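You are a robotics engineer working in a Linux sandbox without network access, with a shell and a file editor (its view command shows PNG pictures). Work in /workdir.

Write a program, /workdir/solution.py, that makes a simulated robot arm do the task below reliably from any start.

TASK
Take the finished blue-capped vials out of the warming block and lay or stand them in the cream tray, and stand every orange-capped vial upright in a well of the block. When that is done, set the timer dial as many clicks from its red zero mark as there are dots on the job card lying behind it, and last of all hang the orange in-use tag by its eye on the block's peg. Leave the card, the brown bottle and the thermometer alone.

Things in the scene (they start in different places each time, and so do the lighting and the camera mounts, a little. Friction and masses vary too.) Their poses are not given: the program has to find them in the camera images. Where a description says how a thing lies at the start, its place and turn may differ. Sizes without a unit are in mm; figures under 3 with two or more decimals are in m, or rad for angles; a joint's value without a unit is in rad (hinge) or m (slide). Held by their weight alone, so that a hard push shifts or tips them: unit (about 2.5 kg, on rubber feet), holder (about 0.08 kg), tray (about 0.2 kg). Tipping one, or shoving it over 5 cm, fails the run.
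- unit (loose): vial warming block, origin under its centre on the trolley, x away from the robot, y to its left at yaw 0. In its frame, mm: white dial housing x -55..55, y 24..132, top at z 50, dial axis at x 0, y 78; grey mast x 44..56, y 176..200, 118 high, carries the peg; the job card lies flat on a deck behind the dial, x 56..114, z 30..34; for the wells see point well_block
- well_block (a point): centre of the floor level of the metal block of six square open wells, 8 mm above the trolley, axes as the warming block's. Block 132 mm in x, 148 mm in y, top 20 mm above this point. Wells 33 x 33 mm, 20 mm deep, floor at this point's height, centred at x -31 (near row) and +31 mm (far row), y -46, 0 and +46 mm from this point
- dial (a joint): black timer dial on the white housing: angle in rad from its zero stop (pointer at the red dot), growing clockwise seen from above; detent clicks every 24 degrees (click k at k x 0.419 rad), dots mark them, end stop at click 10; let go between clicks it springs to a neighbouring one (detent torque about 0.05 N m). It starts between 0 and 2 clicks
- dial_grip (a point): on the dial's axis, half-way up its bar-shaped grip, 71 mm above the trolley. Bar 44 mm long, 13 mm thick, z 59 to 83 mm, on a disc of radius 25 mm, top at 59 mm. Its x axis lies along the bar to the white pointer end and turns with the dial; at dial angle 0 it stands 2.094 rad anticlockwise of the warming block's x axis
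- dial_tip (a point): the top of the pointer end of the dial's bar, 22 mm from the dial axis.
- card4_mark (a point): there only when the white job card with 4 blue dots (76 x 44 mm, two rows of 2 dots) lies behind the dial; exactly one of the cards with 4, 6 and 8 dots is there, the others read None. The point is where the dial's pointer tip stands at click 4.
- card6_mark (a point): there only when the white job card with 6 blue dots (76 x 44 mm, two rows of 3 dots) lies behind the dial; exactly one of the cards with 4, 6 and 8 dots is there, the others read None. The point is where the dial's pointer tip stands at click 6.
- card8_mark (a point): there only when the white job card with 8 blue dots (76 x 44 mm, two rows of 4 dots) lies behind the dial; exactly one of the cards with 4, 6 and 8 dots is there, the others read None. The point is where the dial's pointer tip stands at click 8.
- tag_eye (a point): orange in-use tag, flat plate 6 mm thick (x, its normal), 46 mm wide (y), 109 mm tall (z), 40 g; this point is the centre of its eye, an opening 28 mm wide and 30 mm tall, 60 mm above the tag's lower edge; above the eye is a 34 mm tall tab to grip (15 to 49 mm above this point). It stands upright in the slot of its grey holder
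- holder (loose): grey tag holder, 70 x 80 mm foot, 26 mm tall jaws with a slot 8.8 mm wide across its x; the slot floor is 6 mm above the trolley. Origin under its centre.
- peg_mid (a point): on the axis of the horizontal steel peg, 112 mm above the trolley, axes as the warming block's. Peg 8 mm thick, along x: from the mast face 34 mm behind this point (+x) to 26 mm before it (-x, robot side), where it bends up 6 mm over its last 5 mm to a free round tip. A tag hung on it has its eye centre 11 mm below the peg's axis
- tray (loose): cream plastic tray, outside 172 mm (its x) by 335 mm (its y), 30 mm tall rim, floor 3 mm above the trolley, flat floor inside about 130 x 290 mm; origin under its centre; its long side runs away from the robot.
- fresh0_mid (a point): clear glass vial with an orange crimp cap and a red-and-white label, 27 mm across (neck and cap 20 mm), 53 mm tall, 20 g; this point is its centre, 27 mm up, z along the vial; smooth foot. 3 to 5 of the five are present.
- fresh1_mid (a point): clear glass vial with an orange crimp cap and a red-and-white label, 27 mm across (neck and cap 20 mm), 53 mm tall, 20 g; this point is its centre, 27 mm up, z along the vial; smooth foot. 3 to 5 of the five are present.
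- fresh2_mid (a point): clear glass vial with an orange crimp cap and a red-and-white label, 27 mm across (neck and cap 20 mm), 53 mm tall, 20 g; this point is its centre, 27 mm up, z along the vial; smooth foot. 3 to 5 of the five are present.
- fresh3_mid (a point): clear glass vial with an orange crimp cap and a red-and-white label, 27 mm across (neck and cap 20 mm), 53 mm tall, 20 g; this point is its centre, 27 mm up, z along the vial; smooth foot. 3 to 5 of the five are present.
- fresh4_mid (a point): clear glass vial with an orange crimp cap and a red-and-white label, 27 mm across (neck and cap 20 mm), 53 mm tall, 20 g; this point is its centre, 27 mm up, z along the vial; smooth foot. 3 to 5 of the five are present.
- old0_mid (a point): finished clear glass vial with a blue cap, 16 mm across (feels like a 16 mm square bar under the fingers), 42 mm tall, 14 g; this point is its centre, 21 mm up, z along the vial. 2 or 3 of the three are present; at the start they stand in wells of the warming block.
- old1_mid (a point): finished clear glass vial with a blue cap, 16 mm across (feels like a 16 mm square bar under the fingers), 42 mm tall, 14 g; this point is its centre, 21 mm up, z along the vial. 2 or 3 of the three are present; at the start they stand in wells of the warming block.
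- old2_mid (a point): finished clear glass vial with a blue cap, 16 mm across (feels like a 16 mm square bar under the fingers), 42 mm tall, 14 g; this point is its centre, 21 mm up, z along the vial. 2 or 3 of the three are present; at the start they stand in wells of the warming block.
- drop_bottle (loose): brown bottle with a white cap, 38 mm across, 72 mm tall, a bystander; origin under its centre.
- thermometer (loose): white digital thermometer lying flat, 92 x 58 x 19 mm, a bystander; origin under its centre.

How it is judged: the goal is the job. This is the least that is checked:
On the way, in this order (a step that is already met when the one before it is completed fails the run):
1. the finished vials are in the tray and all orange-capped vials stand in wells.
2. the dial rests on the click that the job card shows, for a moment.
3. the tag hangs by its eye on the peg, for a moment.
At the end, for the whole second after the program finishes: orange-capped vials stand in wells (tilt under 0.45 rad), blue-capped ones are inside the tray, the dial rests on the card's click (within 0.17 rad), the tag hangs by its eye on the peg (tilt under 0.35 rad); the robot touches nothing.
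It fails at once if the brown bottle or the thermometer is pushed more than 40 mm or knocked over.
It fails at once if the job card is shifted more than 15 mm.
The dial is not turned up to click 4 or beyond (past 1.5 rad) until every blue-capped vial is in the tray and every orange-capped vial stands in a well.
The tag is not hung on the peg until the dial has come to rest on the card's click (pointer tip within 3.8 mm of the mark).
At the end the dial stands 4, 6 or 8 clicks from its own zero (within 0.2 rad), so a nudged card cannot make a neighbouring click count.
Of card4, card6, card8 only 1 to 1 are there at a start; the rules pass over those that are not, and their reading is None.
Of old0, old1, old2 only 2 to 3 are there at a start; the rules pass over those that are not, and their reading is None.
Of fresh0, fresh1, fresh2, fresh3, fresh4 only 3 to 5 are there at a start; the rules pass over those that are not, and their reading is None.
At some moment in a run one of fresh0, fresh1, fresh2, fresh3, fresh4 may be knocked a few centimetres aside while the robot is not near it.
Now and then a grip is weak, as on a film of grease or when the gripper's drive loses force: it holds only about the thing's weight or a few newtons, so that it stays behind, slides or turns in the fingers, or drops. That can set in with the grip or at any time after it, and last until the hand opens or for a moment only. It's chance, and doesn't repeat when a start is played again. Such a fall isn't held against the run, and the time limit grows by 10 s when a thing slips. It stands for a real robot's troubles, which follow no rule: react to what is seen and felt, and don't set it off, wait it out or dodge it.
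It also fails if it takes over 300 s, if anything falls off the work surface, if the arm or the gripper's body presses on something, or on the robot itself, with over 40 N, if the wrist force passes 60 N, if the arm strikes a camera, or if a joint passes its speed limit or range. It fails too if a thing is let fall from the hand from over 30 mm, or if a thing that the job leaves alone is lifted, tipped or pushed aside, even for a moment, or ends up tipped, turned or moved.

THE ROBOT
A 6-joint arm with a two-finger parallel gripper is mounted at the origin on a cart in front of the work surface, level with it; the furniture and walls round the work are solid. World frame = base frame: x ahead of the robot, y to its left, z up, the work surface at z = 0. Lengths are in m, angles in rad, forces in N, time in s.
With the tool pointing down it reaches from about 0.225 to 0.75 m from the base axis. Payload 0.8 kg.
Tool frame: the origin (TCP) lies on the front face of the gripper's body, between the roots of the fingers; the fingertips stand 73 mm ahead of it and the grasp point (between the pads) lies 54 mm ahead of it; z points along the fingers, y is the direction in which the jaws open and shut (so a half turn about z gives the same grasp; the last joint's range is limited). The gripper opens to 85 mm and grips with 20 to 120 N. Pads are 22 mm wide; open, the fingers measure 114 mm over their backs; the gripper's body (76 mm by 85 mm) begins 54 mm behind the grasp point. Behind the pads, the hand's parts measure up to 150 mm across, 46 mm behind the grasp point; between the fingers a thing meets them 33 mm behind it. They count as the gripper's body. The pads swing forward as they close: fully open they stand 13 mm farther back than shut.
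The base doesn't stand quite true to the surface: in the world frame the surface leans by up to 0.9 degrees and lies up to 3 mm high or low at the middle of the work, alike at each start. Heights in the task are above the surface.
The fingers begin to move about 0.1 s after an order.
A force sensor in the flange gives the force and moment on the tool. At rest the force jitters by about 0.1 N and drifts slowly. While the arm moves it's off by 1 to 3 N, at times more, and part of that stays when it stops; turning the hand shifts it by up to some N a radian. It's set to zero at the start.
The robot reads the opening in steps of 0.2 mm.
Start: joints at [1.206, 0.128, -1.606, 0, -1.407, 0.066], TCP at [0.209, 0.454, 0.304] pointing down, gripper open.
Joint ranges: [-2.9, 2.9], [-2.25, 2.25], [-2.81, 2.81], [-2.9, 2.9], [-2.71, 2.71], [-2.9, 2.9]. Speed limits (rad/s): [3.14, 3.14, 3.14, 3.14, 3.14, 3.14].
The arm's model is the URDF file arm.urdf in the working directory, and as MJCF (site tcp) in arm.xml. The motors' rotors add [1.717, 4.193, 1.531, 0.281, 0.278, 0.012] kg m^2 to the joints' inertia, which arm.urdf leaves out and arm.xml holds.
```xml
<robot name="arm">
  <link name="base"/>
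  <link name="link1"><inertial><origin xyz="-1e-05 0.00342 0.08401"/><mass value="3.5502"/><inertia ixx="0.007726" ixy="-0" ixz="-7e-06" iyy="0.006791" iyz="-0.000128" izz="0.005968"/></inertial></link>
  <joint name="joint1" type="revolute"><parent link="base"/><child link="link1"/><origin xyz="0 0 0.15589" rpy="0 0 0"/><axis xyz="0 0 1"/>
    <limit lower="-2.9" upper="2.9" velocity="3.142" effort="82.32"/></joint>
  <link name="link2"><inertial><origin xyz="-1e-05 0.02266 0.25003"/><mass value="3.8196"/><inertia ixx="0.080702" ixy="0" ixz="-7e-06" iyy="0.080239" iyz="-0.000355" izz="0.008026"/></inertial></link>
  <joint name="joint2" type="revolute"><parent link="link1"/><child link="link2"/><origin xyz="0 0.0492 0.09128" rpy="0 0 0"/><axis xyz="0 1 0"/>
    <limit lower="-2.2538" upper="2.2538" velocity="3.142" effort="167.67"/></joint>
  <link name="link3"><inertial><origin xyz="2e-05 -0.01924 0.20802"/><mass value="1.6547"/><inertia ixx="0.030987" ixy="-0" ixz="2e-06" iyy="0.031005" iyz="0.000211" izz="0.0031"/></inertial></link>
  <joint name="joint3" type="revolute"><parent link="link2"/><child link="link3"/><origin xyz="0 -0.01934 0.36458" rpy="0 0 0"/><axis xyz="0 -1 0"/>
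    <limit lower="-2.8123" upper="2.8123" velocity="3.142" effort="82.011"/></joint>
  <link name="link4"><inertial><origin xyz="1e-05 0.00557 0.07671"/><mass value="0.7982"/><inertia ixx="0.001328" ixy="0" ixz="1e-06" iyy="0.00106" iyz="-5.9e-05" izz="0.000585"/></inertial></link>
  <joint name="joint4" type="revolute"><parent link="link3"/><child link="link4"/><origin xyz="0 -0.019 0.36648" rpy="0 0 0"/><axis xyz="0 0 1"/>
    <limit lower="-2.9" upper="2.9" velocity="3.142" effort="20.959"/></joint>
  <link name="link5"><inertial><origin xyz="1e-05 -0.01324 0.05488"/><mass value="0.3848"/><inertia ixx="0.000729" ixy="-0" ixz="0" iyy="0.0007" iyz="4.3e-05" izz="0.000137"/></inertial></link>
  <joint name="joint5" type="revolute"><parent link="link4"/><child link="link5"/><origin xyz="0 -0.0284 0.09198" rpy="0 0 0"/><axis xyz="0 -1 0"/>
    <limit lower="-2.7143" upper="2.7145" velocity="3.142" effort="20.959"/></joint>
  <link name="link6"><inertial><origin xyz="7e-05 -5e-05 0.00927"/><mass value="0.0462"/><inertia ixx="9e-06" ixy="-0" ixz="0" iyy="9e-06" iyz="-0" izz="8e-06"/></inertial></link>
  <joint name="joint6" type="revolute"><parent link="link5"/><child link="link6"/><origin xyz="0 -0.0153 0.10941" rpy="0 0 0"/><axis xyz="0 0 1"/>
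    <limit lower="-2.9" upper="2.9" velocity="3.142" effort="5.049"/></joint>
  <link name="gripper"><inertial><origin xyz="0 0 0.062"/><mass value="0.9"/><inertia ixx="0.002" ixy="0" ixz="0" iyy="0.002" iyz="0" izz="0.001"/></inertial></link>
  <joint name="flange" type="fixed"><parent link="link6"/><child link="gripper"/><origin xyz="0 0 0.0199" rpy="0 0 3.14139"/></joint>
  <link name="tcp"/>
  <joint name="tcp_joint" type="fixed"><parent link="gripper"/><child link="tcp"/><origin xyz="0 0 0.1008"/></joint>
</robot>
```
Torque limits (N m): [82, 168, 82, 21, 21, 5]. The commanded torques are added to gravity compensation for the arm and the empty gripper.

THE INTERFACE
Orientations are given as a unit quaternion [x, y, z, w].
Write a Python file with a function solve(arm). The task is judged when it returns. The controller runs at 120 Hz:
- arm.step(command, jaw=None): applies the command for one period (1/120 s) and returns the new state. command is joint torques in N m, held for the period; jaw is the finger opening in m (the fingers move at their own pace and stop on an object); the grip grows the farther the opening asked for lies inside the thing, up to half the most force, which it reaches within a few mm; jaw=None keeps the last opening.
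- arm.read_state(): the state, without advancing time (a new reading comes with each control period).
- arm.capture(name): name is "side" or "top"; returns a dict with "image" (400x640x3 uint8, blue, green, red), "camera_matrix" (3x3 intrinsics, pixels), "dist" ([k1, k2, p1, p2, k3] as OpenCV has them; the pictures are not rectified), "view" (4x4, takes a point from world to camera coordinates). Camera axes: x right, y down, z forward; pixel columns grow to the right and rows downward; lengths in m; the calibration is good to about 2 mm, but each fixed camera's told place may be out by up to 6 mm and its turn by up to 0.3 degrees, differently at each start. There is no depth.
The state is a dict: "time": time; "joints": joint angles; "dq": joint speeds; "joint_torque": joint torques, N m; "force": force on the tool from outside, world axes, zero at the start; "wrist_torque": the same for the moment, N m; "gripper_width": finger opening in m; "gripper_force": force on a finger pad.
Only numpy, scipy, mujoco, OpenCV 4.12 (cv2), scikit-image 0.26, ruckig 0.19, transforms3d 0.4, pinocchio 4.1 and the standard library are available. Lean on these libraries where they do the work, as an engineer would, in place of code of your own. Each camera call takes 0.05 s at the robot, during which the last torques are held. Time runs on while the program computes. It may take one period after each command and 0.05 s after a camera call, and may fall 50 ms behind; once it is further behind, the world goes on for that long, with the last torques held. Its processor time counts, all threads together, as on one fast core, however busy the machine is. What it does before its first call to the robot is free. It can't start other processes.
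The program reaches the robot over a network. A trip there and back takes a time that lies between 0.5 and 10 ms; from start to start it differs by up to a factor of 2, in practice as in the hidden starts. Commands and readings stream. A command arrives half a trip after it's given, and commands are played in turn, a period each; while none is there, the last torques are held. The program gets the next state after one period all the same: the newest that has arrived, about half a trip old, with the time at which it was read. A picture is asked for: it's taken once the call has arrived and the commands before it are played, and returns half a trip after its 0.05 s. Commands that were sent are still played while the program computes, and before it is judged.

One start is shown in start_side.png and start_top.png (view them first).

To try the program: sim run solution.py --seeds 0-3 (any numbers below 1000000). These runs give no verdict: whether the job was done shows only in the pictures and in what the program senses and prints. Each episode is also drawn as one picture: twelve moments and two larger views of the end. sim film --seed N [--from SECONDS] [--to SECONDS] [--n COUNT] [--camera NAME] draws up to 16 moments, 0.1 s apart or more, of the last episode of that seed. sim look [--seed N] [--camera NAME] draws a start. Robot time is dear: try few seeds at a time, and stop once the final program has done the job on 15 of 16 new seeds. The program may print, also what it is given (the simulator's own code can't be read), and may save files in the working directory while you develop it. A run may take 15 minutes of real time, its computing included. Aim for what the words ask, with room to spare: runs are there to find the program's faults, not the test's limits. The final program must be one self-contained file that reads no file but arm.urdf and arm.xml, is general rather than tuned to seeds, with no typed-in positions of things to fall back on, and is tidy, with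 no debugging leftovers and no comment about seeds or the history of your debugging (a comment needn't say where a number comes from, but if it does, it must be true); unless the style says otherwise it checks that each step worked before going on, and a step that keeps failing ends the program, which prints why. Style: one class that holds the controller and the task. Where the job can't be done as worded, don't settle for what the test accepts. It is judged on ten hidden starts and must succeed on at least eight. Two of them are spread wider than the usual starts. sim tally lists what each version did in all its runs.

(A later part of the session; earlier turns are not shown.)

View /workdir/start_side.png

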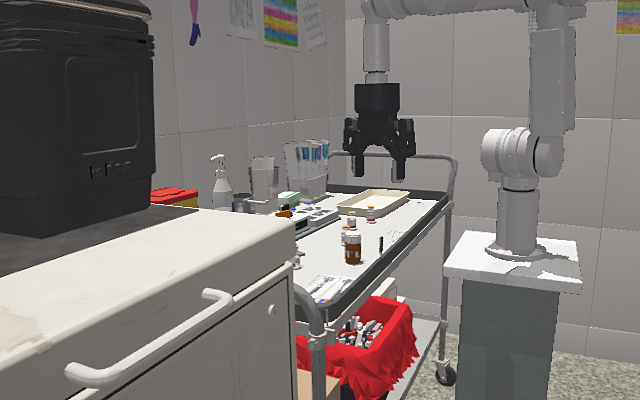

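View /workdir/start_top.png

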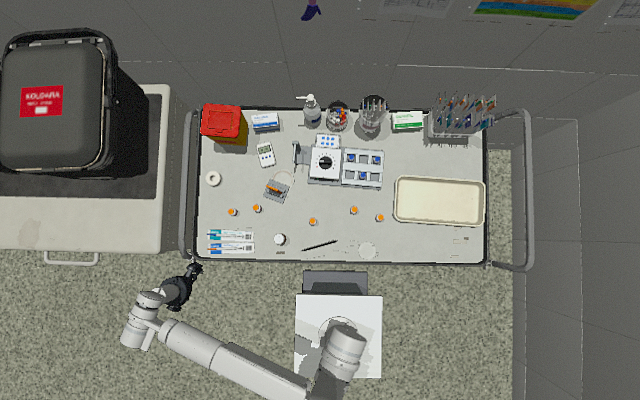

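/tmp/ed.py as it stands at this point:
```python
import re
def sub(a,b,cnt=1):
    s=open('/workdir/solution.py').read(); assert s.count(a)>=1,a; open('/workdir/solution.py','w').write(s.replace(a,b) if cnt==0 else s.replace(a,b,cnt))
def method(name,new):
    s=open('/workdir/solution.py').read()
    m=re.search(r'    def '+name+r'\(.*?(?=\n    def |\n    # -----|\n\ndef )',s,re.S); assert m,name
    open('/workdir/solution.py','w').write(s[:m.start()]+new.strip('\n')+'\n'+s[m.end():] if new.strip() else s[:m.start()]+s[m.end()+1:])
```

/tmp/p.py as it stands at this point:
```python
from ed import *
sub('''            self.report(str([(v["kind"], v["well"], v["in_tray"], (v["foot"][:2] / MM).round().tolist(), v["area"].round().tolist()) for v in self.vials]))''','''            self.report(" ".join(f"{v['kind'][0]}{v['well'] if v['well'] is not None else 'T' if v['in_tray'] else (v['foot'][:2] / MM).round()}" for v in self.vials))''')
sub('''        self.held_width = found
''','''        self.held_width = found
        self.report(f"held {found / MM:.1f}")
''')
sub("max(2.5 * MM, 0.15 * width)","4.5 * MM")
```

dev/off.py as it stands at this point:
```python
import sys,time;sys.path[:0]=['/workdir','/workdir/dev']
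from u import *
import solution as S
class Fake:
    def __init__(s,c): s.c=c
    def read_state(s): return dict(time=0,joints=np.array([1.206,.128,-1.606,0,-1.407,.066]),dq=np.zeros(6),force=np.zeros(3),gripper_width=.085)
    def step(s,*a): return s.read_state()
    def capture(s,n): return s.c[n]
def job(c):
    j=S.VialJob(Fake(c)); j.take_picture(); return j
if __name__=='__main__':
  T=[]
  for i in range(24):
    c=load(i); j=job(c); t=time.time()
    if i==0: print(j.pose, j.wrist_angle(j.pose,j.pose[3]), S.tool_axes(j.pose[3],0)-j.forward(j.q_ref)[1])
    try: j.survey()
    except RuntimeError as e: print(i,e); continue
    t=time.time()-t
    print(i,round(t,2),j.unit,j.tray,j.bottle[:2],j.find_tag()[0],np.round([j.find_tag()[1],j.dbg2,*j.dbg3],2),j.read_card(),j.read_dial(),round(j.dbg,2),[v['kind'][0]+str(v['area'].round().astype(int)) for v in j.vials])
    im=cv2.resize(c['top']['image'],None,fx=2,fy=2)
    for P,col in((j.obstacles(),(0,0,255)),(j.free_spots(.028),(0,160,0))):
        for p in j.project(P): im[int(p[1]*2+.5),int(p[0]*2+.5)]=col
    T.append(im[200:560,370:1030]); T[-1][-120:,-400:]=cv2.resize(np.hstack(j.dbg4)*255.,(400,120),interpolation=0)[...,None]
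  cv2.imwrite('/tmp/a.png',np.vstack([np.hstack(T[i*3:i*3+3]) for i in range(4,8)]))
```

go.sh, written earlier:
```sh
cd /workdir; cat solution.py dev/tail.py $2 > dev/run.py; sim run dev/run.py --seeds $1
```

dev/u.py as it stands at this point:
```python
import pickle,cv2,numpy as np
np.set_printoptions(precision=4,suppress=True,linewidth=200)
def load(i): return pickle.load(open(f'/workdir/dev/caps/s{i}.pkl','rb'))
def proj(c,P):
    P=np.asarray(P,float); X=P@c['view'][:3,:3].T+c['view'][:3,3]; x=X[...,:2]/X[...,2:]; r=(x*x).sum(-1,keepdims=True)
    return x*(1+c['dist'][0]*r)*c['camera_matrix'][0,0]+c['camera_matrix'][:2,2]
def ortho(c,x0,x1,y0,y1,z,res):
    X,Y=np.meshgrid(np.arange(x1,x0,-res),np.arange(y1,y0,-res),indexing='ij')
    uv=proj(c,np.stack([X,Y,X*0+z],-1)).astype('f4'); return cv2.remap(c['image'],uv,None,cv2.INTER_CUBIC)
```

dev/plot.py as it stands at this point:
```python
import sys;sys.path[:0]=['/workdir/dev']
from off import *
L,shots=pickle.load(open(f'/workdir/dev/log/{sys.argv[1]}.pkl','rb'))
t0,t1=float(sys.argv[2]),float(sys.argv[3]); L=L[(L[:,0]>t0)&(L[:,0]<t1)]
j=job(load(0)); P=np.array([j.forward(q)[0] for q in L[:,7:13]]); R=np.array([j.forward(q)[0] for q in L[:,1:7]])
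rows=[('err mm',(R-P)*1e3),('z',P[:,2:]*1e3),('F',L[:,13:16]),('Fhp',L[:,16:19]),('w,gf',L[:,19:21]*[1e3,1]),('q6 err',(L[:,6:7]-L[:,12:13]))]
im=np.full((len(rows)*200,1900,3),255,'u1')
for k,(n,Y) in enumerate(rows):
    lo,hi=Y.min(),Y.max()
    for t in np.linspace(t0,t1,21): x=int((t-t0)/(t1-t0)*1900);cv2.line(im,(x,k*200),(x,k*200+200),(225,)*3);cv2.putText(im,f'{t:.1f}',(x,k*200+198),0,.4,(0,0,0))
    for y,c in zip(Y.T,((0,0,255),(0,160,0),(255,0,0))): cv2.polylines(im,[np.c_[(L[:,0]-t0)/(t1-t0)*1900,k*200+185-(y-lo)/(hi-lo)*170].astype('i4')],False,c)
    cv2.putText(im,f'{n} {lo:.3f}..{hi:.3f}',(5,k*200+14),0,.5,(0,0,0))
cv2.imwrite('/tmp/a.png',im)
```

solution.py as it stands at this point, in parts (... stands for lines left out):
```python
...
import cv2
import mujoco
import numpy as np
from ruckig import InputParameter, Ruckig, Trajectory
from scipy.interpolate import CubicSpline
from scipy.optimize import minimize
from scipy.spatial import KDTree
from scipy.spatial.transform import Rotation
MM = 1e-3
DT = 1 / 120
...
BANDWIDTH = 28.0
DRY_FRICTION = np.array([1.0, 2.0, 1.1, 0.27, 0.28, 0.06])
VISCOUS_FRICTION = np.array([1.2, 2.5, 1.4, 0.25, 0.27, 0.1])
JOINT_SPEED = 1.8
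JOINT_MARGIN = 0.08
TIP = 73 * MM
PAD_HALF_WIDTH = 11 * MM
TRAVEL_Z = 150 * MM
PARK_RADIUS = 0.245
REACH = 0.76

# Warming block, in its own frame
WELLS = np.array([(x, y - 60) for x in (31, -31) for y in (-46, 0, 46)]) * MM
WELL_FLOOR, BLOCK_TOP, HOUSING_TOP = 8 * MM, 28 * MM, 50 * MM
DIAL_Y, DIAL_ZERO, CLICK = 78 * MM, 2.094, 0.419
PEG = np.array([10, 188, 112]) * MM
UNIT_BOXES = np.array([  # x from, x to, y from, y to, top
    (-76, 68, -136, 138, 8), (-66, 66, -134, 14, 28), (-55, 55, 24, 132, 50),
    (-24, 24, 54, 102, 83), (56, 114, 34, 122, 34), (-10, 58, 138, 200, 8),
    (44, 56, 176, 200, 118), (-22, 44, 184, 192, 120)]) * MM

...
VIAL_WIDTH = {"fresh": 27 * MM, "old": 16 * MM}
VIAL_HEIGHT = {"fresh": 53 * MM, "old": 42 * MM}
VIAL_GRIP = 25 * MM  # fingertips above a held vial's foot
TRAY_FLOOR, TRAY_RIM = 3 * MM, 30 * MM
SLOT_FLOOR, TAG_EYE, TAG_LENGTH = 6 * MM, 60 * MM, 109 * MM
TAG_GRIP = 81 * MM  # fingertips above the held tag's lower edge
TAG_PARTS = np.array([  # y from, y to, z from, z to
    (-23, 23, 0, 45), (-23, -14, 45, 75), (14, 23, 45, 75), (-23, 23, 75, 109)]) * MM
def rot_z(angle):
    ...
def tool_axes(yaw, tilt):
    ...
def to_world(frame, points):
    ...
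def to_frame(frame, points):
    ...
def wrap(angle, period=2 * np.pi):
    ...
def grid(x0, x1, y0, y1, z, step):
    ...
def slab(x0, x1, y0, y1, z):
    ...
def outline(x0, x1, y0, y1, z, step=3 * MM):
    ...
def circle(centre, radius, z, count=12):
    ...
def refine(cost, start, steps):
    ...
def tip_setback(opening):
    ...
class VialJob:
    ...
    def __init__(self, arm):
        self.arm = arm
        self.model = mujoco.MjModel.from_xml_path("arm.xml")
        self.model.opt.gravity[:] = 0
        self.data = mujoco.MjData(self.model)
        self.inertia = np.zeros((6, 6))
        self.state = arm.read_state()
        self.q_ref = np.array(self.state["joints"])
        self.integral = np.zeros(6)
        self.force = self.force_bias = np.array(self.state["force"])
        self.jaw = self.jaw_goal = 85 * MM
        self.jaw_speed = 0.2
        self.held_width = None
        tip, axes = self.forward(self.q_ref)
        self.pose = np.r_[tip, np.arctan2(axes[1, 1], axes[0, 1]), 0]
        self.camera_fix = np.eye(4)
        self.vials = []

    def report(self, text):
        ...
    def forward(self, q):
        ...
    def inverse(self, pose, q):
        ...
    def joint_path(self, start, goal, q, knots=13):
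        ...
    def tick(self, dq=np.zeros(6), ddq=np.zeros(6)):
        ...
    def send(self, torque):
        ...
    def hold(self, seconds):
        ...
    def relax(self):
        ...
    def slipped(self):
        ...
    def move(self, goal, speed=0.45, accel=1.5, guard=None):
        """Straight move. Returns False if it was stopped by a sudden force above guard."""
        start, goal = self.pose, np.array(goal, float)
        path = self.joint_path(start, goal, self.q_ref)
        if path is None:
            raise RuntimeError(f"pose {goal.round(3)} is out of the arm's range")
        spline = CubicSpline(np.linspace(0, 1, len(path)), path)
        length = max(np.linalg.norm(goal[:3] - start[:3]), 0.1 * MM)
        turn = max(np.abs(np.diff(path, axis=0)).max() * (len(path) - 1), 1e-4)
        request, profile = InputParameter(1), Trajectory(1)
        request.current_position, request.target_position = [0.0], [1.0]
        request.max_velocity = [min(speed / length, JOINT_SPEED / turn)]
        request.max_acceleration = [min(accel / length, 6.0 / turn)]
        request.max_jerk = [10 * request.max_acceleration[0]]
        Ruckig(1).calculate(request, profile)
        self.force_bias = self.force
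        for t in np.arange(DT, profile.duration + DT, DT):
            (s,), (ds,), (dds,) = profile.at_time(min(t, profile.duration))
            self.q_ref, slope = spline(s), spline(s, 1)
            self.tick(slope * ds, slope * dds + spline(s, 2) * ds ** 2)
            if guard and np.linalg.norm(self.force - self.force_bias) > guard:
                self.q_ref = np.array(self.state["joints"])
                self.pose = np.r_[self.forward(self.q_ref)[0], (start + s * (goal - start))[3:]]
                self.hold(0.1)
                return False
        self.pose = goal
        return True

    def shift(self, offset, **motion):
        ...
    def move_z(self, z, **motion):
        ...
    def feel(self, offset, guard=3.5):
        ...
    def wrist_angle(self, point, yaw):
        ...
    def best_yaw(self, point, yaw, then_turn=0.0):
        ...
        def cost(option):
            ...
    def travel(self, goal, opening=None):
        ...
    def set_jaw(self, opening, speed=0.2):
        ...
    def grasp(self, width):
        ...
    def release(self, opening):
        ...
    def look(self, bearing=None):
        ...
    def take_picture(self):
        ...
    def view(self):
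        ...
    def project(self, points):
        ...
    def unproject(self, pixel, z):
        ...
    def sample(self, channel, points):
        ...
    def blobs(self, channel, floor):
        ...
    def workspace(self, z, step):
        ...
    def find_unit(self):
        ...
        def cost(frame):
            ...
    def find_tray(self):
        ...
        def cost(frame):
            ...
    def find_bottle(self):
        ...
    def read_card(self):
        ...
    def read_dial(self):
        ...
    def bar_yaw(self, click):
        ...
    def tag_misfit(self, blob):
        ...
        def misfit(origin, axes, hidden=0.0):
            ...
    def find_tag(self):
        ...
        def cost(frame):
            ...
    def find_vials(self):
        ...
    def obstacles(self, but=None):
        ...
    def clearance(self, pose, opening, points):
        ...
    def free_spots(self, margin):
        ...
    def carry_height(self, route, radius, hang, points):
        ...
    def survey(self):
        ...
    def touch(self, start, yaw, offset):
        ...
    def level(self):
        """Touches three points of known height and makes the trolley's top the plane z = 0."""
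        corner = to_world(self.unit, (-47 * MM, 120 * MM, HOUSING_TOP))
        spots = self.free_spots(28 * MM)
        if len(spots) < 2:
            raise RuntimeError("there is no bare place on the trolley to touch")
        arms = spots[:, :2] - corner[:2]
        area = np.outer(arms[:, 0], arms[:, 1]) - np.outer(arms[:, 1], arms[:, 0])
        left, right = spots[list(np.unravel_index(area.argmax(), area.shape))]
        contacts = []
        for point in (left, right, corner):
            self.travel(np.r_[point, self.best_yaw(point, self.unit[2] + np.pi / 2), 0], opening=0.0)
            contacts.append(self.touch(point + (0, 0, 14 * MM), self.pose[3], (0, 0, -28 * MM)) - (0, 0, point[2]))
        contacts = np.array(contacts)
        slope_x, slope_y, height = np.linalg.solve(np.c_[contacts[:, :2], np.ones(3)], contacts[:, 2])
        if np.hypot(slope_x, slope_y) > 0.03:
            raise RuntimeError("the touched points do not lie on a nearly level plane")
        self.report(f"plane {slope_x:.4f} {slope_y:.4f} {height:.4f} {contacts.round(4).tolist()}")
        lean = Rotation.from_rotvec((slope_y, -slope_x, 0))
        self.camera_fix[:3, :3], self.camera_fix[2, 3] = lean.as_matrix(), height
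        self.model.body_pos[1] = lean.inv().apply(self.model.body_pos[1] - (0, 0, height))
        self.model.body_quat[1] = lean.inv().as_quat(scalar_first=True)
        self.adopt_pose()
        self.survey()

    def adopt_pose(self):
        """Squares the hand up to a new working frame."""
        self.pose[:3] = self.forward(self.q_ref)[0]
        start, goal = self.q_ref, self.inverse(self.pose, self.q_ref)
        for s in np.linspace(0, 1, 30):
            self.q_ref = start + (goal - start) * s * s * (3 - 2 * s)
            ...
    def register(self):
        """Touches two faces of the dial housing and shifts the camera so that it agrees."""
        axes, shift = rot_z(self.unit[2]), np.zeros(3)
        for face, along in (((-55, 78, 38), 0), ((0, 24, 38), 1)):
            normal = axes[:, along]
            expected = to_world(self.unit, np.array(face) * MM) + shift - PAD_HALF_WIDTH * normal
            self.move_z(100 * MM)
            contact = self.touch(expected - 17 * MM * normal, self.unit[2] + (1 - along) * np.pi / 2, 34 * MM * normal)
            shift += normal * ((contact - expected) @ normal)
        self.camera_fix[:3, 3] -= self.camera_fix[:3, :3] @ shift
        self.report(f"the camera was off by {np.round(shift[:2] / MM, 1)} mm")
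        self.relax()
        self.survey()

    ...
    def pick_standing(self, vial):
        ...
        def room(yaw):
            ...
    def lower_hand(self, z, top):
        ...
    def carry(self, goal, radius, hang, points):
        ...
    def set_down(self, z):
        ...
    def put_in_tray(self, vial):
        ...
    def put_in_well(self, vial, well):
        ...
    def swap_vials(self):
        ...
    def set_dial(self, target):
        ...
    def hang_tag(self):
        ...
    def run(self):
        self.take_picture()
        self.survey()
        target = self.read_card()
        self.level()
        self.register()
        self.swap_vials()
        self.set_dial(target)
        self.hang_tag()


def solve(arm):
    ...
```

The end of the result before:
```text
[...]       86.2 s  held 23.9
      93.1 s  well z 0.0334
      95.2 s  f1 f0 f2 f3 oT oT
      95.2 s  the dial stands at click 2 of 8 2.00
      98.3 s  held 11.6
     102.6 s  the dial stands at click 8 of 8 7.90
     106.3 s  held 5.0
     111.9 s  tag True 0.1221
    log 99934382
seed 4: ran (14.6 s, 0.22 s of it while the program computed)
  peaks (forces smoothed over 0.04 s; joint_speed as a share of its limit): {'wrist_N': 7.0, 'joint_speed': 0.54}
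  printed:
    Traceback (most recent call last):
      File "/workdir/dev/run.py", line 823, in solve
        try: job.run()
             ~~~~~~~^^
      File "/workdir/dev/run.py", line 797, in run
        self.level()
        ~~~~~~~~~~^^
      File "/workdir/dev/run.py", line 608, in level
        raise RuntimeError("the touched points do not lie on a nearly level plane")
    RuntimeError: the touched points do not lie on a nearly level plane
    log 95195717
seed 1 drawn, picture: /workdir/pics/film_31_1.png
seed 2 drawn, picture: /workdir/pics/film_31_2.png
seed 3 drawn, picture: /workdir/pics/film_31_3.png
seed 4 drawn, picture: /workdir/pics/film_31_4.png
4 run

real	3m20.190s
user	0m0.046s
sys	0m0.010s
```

```bash
cd /workdir; wc -l solution.py; python dev/plot.py 95195717 0 15
```

View /tmp/a.png

```text
810 solution.py
```

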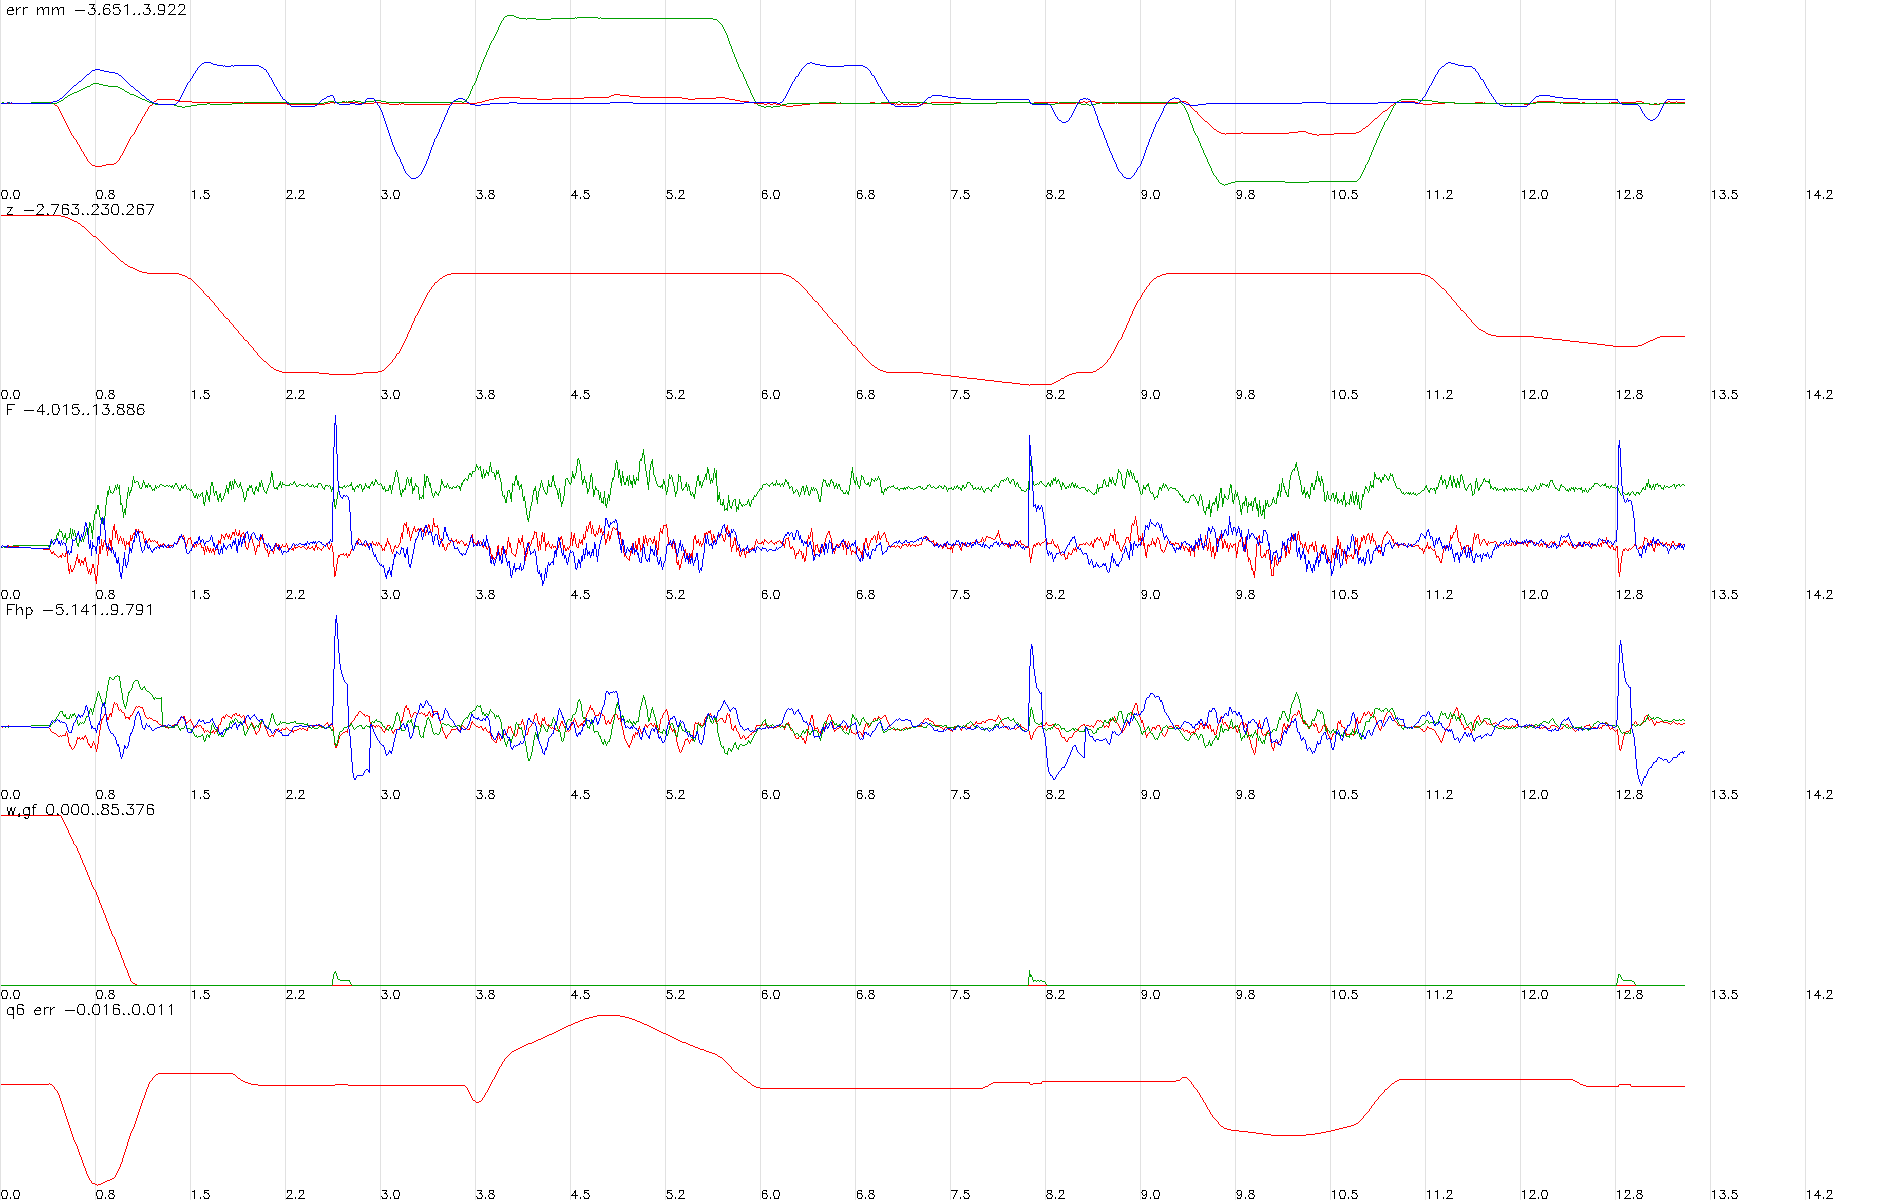

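```bash
cd /workdir; cat > /tmp/p.py <<'E'
from ed import *
method('level','');method('adopt_pose','')
sub("        self.level()\n","")
sub('''REACH = 0.76
''','''REACH = 0.76

# Mounting calibration, measured by touch: the work surface in the base frame is
# z = SURFACE_SLOPE . (x, y) + SURFACE_HEIGHT.
SURFACE_SLOPE, SURFACE_HEIGHT = (0.0110, 0.0007), -5.8 * MM
''')
sub('''        self.data = mujoco.MjData''','''        lean = Rotation.from_rotvec((SURFACE_SLOPE[1], -SURFACE_SLOPE[0], 0))
        self.model.body_pos[1] = lean.inv().apply(self.model.body_pos[1] - (0, 0, SURFACE_HEIGHT))
        self.model.body_quat[1] = lean.inv().as_quat(scalar_first=True)
        self.camera_fix = np.eye(4)
        self.camera_fix[:3, :3], self.camera_fix[2, 3] = lean.as_matrix(), SURFACE_HEIGHT
        self.data = mujoco.MjData''')
sub('''        self.camera_fix = np.eye(4)
        self.vials = []
''','''        self.vials = []
''')
sub('''        spline = CubicSpline(np.linspace(0, 1, len(path)), path)
''','''        path += np.outer(np.linspace(1, 0, len(path)), self.q_ref - path[0])
        spline = CubicSpline(np.linspace(0, 1, len(path)), path)
''')
sub('''            self.move_z(100 * MM)
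''','''            if along == 0:
                self.travel(np.r_[expected, self.best_yaw(expected, self.unit[2] + np.pi / 2), 0], opening=0.0)
            self.move_z(100 * MM)
''')
E
PYTHONPATH=/tmp python /tmp/p.py
cat > dev/t1.py <<'E'
class Test(Logged):
    def topple(s, xy, yaw, tilt, z=0.0):
        s.move_z(0.15, speed=.2)
        s.move(np.r_[xy,0.15,s.best_yaw(xy,yaw),0]); s.move(np.r_[s.pose[:4],tilt])
        s.move_z(z+0.075,speed=.15,guard=8); s.feel((0,0,-0.07),guard=3); s.release(0.05); s.hold(.5)
        s.move_z(.15); s.move(np.r_[s.pose[:4],0]); s.look(); s.vials=s.find_vials()
    def run(s):
        s.take_picture(); s.survey(); s.register()
        def get(k): return [v for v in s.vials if v['kind']==k and not v['in_tray']]
        s.pick_standing(get('old')[0]); s.topple((.38,-.12),0.5,.9)
        s.pick_standing([v for v in get('old') if v['well'] is not None][0]); s.topple(s.tray[:2],0.,.9)
        s.pick_standing([v for v in get('old') if v['well'] is not None][0]); s.topple(to_world(s.unit,(0,-.03,0))[:2],0.,.9,.028)
        F=sorted(get('fresh'),key=lambda v:v['foot'][1])
        for v,(xy,yaw,t) in zip(F,[((.40,-.3),0.2,-.9),((.40,.02),1.2,.9),((.47,.16),-.6,.9)]):
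            v=min(get('fresh'),key=lambda w:np.linalg.norm(w['foot']-v['foot']))
            if s.pick_standing(v): s.topple(xy,yaw,t)
        frame,_=s.find_tag(); p=np.r_[frame[:2],SLOT_FLOOR+TAG_GRIP]
        s.travel(np.r_[p,s.best_yaw(p,frame[2]),0],opening=.03); s.lower_hand(p[2],.115); s.grasp(.006)
        s.move_z(.17,speed=.1); s.move(np.r_[.45,.33,.17,s.pose[3],0]);s.move(np.r_[s.pose[:4],.7]); s.move_z(.1,speed=.1,guard=6); s.feel((0,0,-.06)); s.release(.06); s.hold(1); s.move_z(.15); s.move(np.r_[s.pose[:4],0]); s.look()
E
bash dev/go.sh 2 dev/t1.py | tee /tmp/o; cat > dev/show.py <<'E'
import sys;sys.path[:0]=['/workdir/dev']
from off import *
L,shots=pickle.load(open(f'/workdir/dev/log/{sys.argv[1]}.pkl','rb'))
print([round(s[0],1) for s in shots])
I=[cv2.resize(shots[int(k)][1]['image'][125:275,195:515],None,fx=6,fy=6,interpolation=2) for k in sys.argv[2:]]
cv2.imwrite('/tmp/b.png',np.vstack(I))
E
python dev/show.py $(awk '/ log /{print $2}' /tmp/o) -1
```

View /tmp/b.png

```text
seed 2: ran (73.31 s, 0.47 s of it while the program computed)
  peaks (forces smoothed over 0.04 s; joint_speed as a share of its limit): {'wrist_N': 11.35, 'joint_speed': 0.57}
  printed:
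    Traceback (most recent call last):
      File "/workdir/dev/run.py", line 799, in solve
        try: job.run()
             ~~~~~~~^^
      File "/workdir/dev/run.py", line 819, in run
        if s.pick_standing(v): s.topple(xy,yaw,t)
                               ~~~~~~~~^^^^^^^^^^
      File "/workdir/dev/run.py", line 807, in topple
        s.move(np.r_[xy,0.15,s.best_yaw(xy,yaw),0]); s.move(np.r_[s.pose[:4],tilt])
                                                     ~~~~~~^^^^^^^^^^^^^^^^^^^^^^^^
      File "/workdir/dev/run.py", line 224, in move
        raise RuntimeError(f"pose {goal.round(3)} is out of the arm's range")
    RuntimeError: pose [ 0.4    0.02   0.15  -1.942  0.9  ] is out of the arm's range
       8.3 s  the camera was off by [-5.6 -1.5] mm
      11.8 s  held 15.8
      25.5 s  held 15.8
      39.3 s  held 15.5
      55.1 s  held 23.6
      70.0 s  held 24.5
    log 102499728
seed 2 drawn, picture: /workdir/pics/film_32_2.png
1 run
[0.1, 22.3, 36.1, 48.9, 64.5]
```

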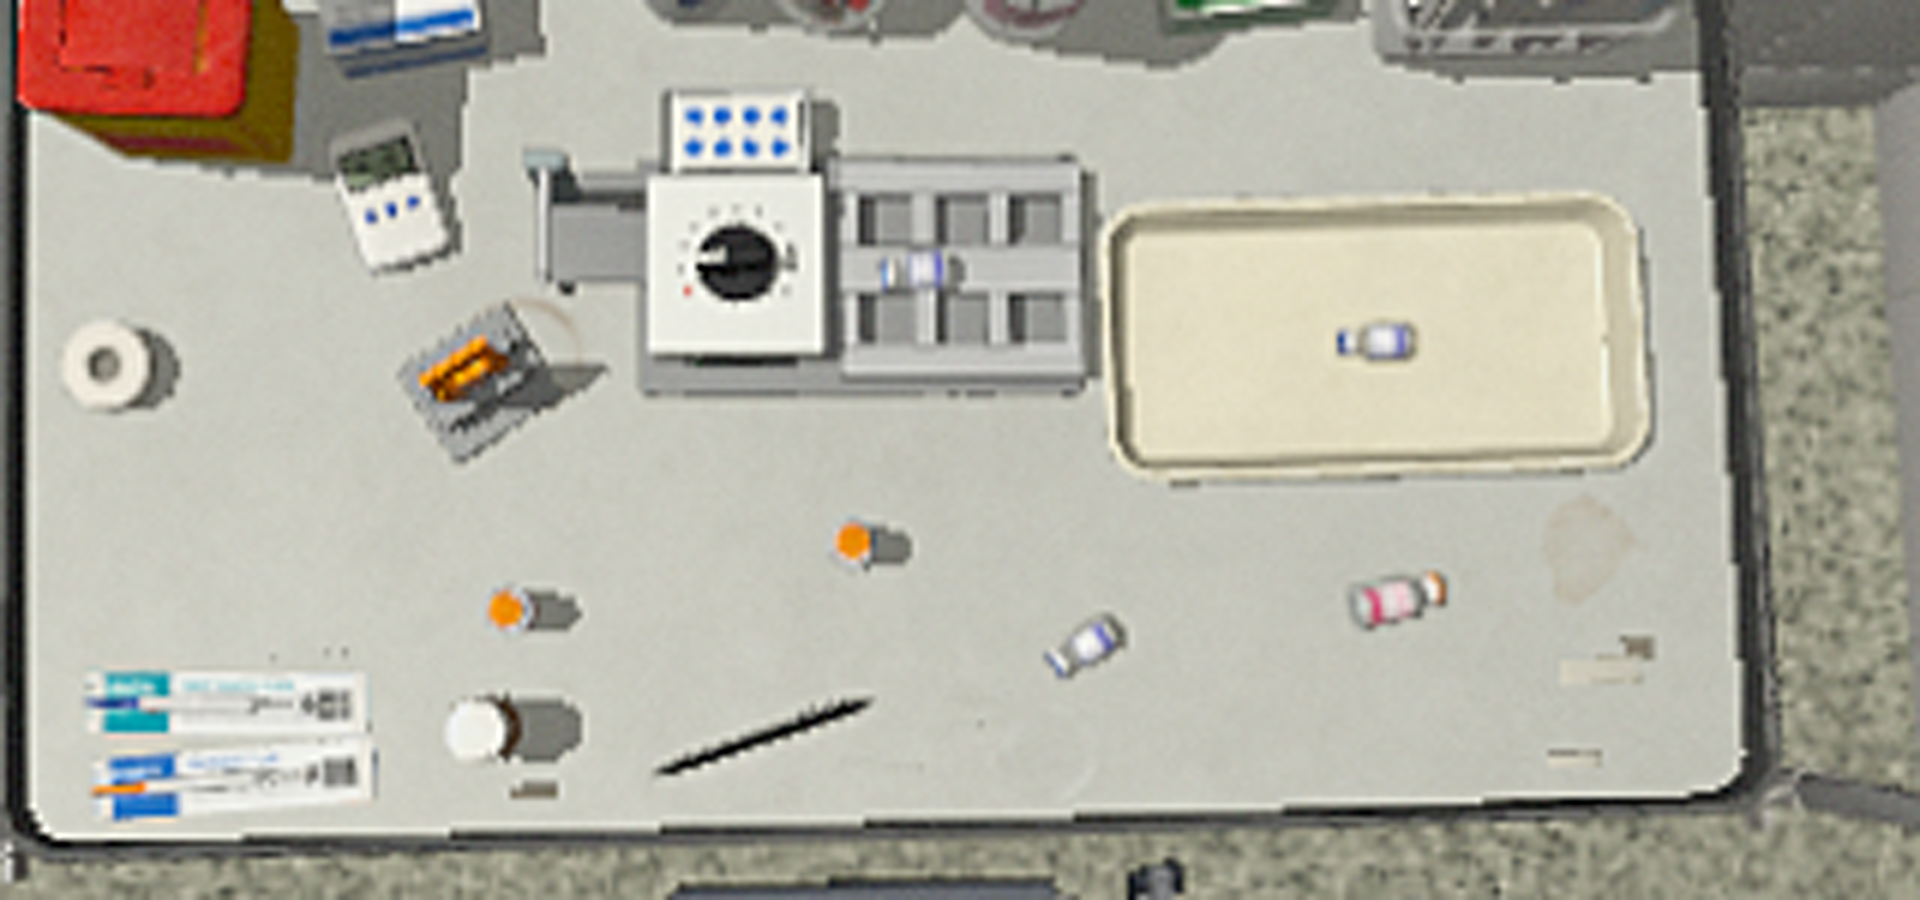

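```bash
cd /workdir; cp dev/log/102499728.pkl dev/log/lying1.pkl; cat > /tmp/p.py <<'E'
import sys;sys.path[:0]=['/workdir/dev']
from off import *
L,shots=pickle.load(open('/workdir/dev/log/lying1.pkl','rb'))
j=job({'top':shots[-1][1]}); j.camera_fix=shots[-1][2]
T=[]
for cap,foot,z in(((1445,588),(1350,607),.0135),((1050,666),(1123,628),.008),((1340,343),(1415,341),.011),((882,272),(955,270),.036)):
    f=lambda p:j.unproject(np.array([195+(p[0]+.5)/6-.5,125+(p[1]+.5)/6-.5]),z)
    a,b=f(cap),f(foot); c=(a+b)/2; h=np.arctan2(*(a-b)[1::-1]); print(c,h,np.linalg.norm(a-b))
    im=j.sample(j.image,S.to_world((c[0],c[1],h),S.grid(-.04,.04,-.025,.025,z,.002)))
    print(np.c_[np.arange(-40,41,2),im[:,11:15].mean(1)].round().astype(int)[5:-5].T)
    u=np.rint(j.project(c)).astype(int);T.append(cv2.resize(shots[-1][1]['image'][u[1]-10:u[1]+11,u[0]-12:u[0]+13],None,fx=18,fy=18,interpolation=0))
cv2.imwrite('/tmp/a.png',np.hstack(T))
E
python /tmp/p.py
```

View /tmp/a.png

```text
[ 0.4028 -0.3178  0.0135] -1.4068553995464543 0.060395583203597544
[[-30 -28 -26 -24 -22 -20 -18 -16 -14 -12 -10  -8  -6  -4  -2   0   2   4   6   8  10  12  14  16  18  20  22  24  26  28  30]
 [160 155 174 192 203 195 170 147 133 154 186 206 220 221 219 214 211 212 208 189 164 139 121 128 162 214 220 190 142  87 111]
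 [158 152 171 189 199 188 155 119  90 121 170 195 211 212 209 201 197 199 198 184 163 138 121 127 159 208 218 200 162 116 130]
 [156 148 166 183 195 200 198 200 205 208 211 215 219 222 225 227 229 224 215 190 162 137 121 128 159 206 225 222 196 157 153]]
[ 0.3784 -0.125   0.008 ] 2.016856170038209 0.050994123076565694
[[-30 -28 -26 -24 -22 -20 -18 -16 -14 -12 -10  -8  -6  -4  -2   0   2   4   6   8  10  12  14  16  18  20  22  24  26  28  30]
 [197 184 155 122 101 118 157 179 185 192 206 222 233 238 238 240 242 231 203 173 154 147 157 193 221 217 189 171 175 185 192]
 [198 185 158 127 106 122 154 159 135 123 147 188 216 226 227 227 228 216 191 167 153 148 157 190 213 194 157 151 169 185 192]
 [197 185 157 126 105 121 154 159 136 123 148 189 217 227 228 228 228 215 191 167 153 147 158 192 212 189 148 144 168 186 192]]
[ 0.5623 -0.3141  0.011 ] 1.5689281212977697 0.04714706795668294
[[-30 -28 -26 -24 -22 -20 -18 -16 -14 -12 -10  -8  -6  -4  -2   0   2   4   6   8  10  12  14  16  18  20  22  24  26  28  30]
 [200 190 178 157 136 161 183 188 195 209 221 231 236 237 235 233 220 204 181 156 151 148 183 214 212 201 166 151 170 186 198]
 [214 205 193 171 149 155 158 135 124 161 192 213 225 224 221 217 208 196 180 161 157 155 184 208 196 171 116 106 165 201 214]
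 [220 211 201 177 153 158 160 136 125 162 193 214 226 225 222 218 208 196 181 166 161 159 187 209 194 165 102  92 164 207 220]]
[ 0.6111 -0.0277  0.036 ] 1.5687145454023217 0.04480358399609958
[[-30 -28 -26 -24 -22 -20 -18 -16 -14 -12 -10  -8  -6  -4  -2   0   2   4   6   8  10  12  14  16  18  20  22  24  26  28  30]
 [191 153 128 116 116 123 154 190 192 196 211 223 228 231 233 235 238 215 184 172 160 156 163 205 225 213 200 185 186 193 194]
 [184 148 124 113 115 125 146 170 136 113 156 192 210 219 218 217 218 194 164 160 157 153 160 203 213 173 160 168 177 188 188]
 [183 146 123 113 116 125 146 169 136 112 156 193 212 221 219 219 219 193 159 157 156 153 162 206 210 153 141 162 177 188 189]]
```

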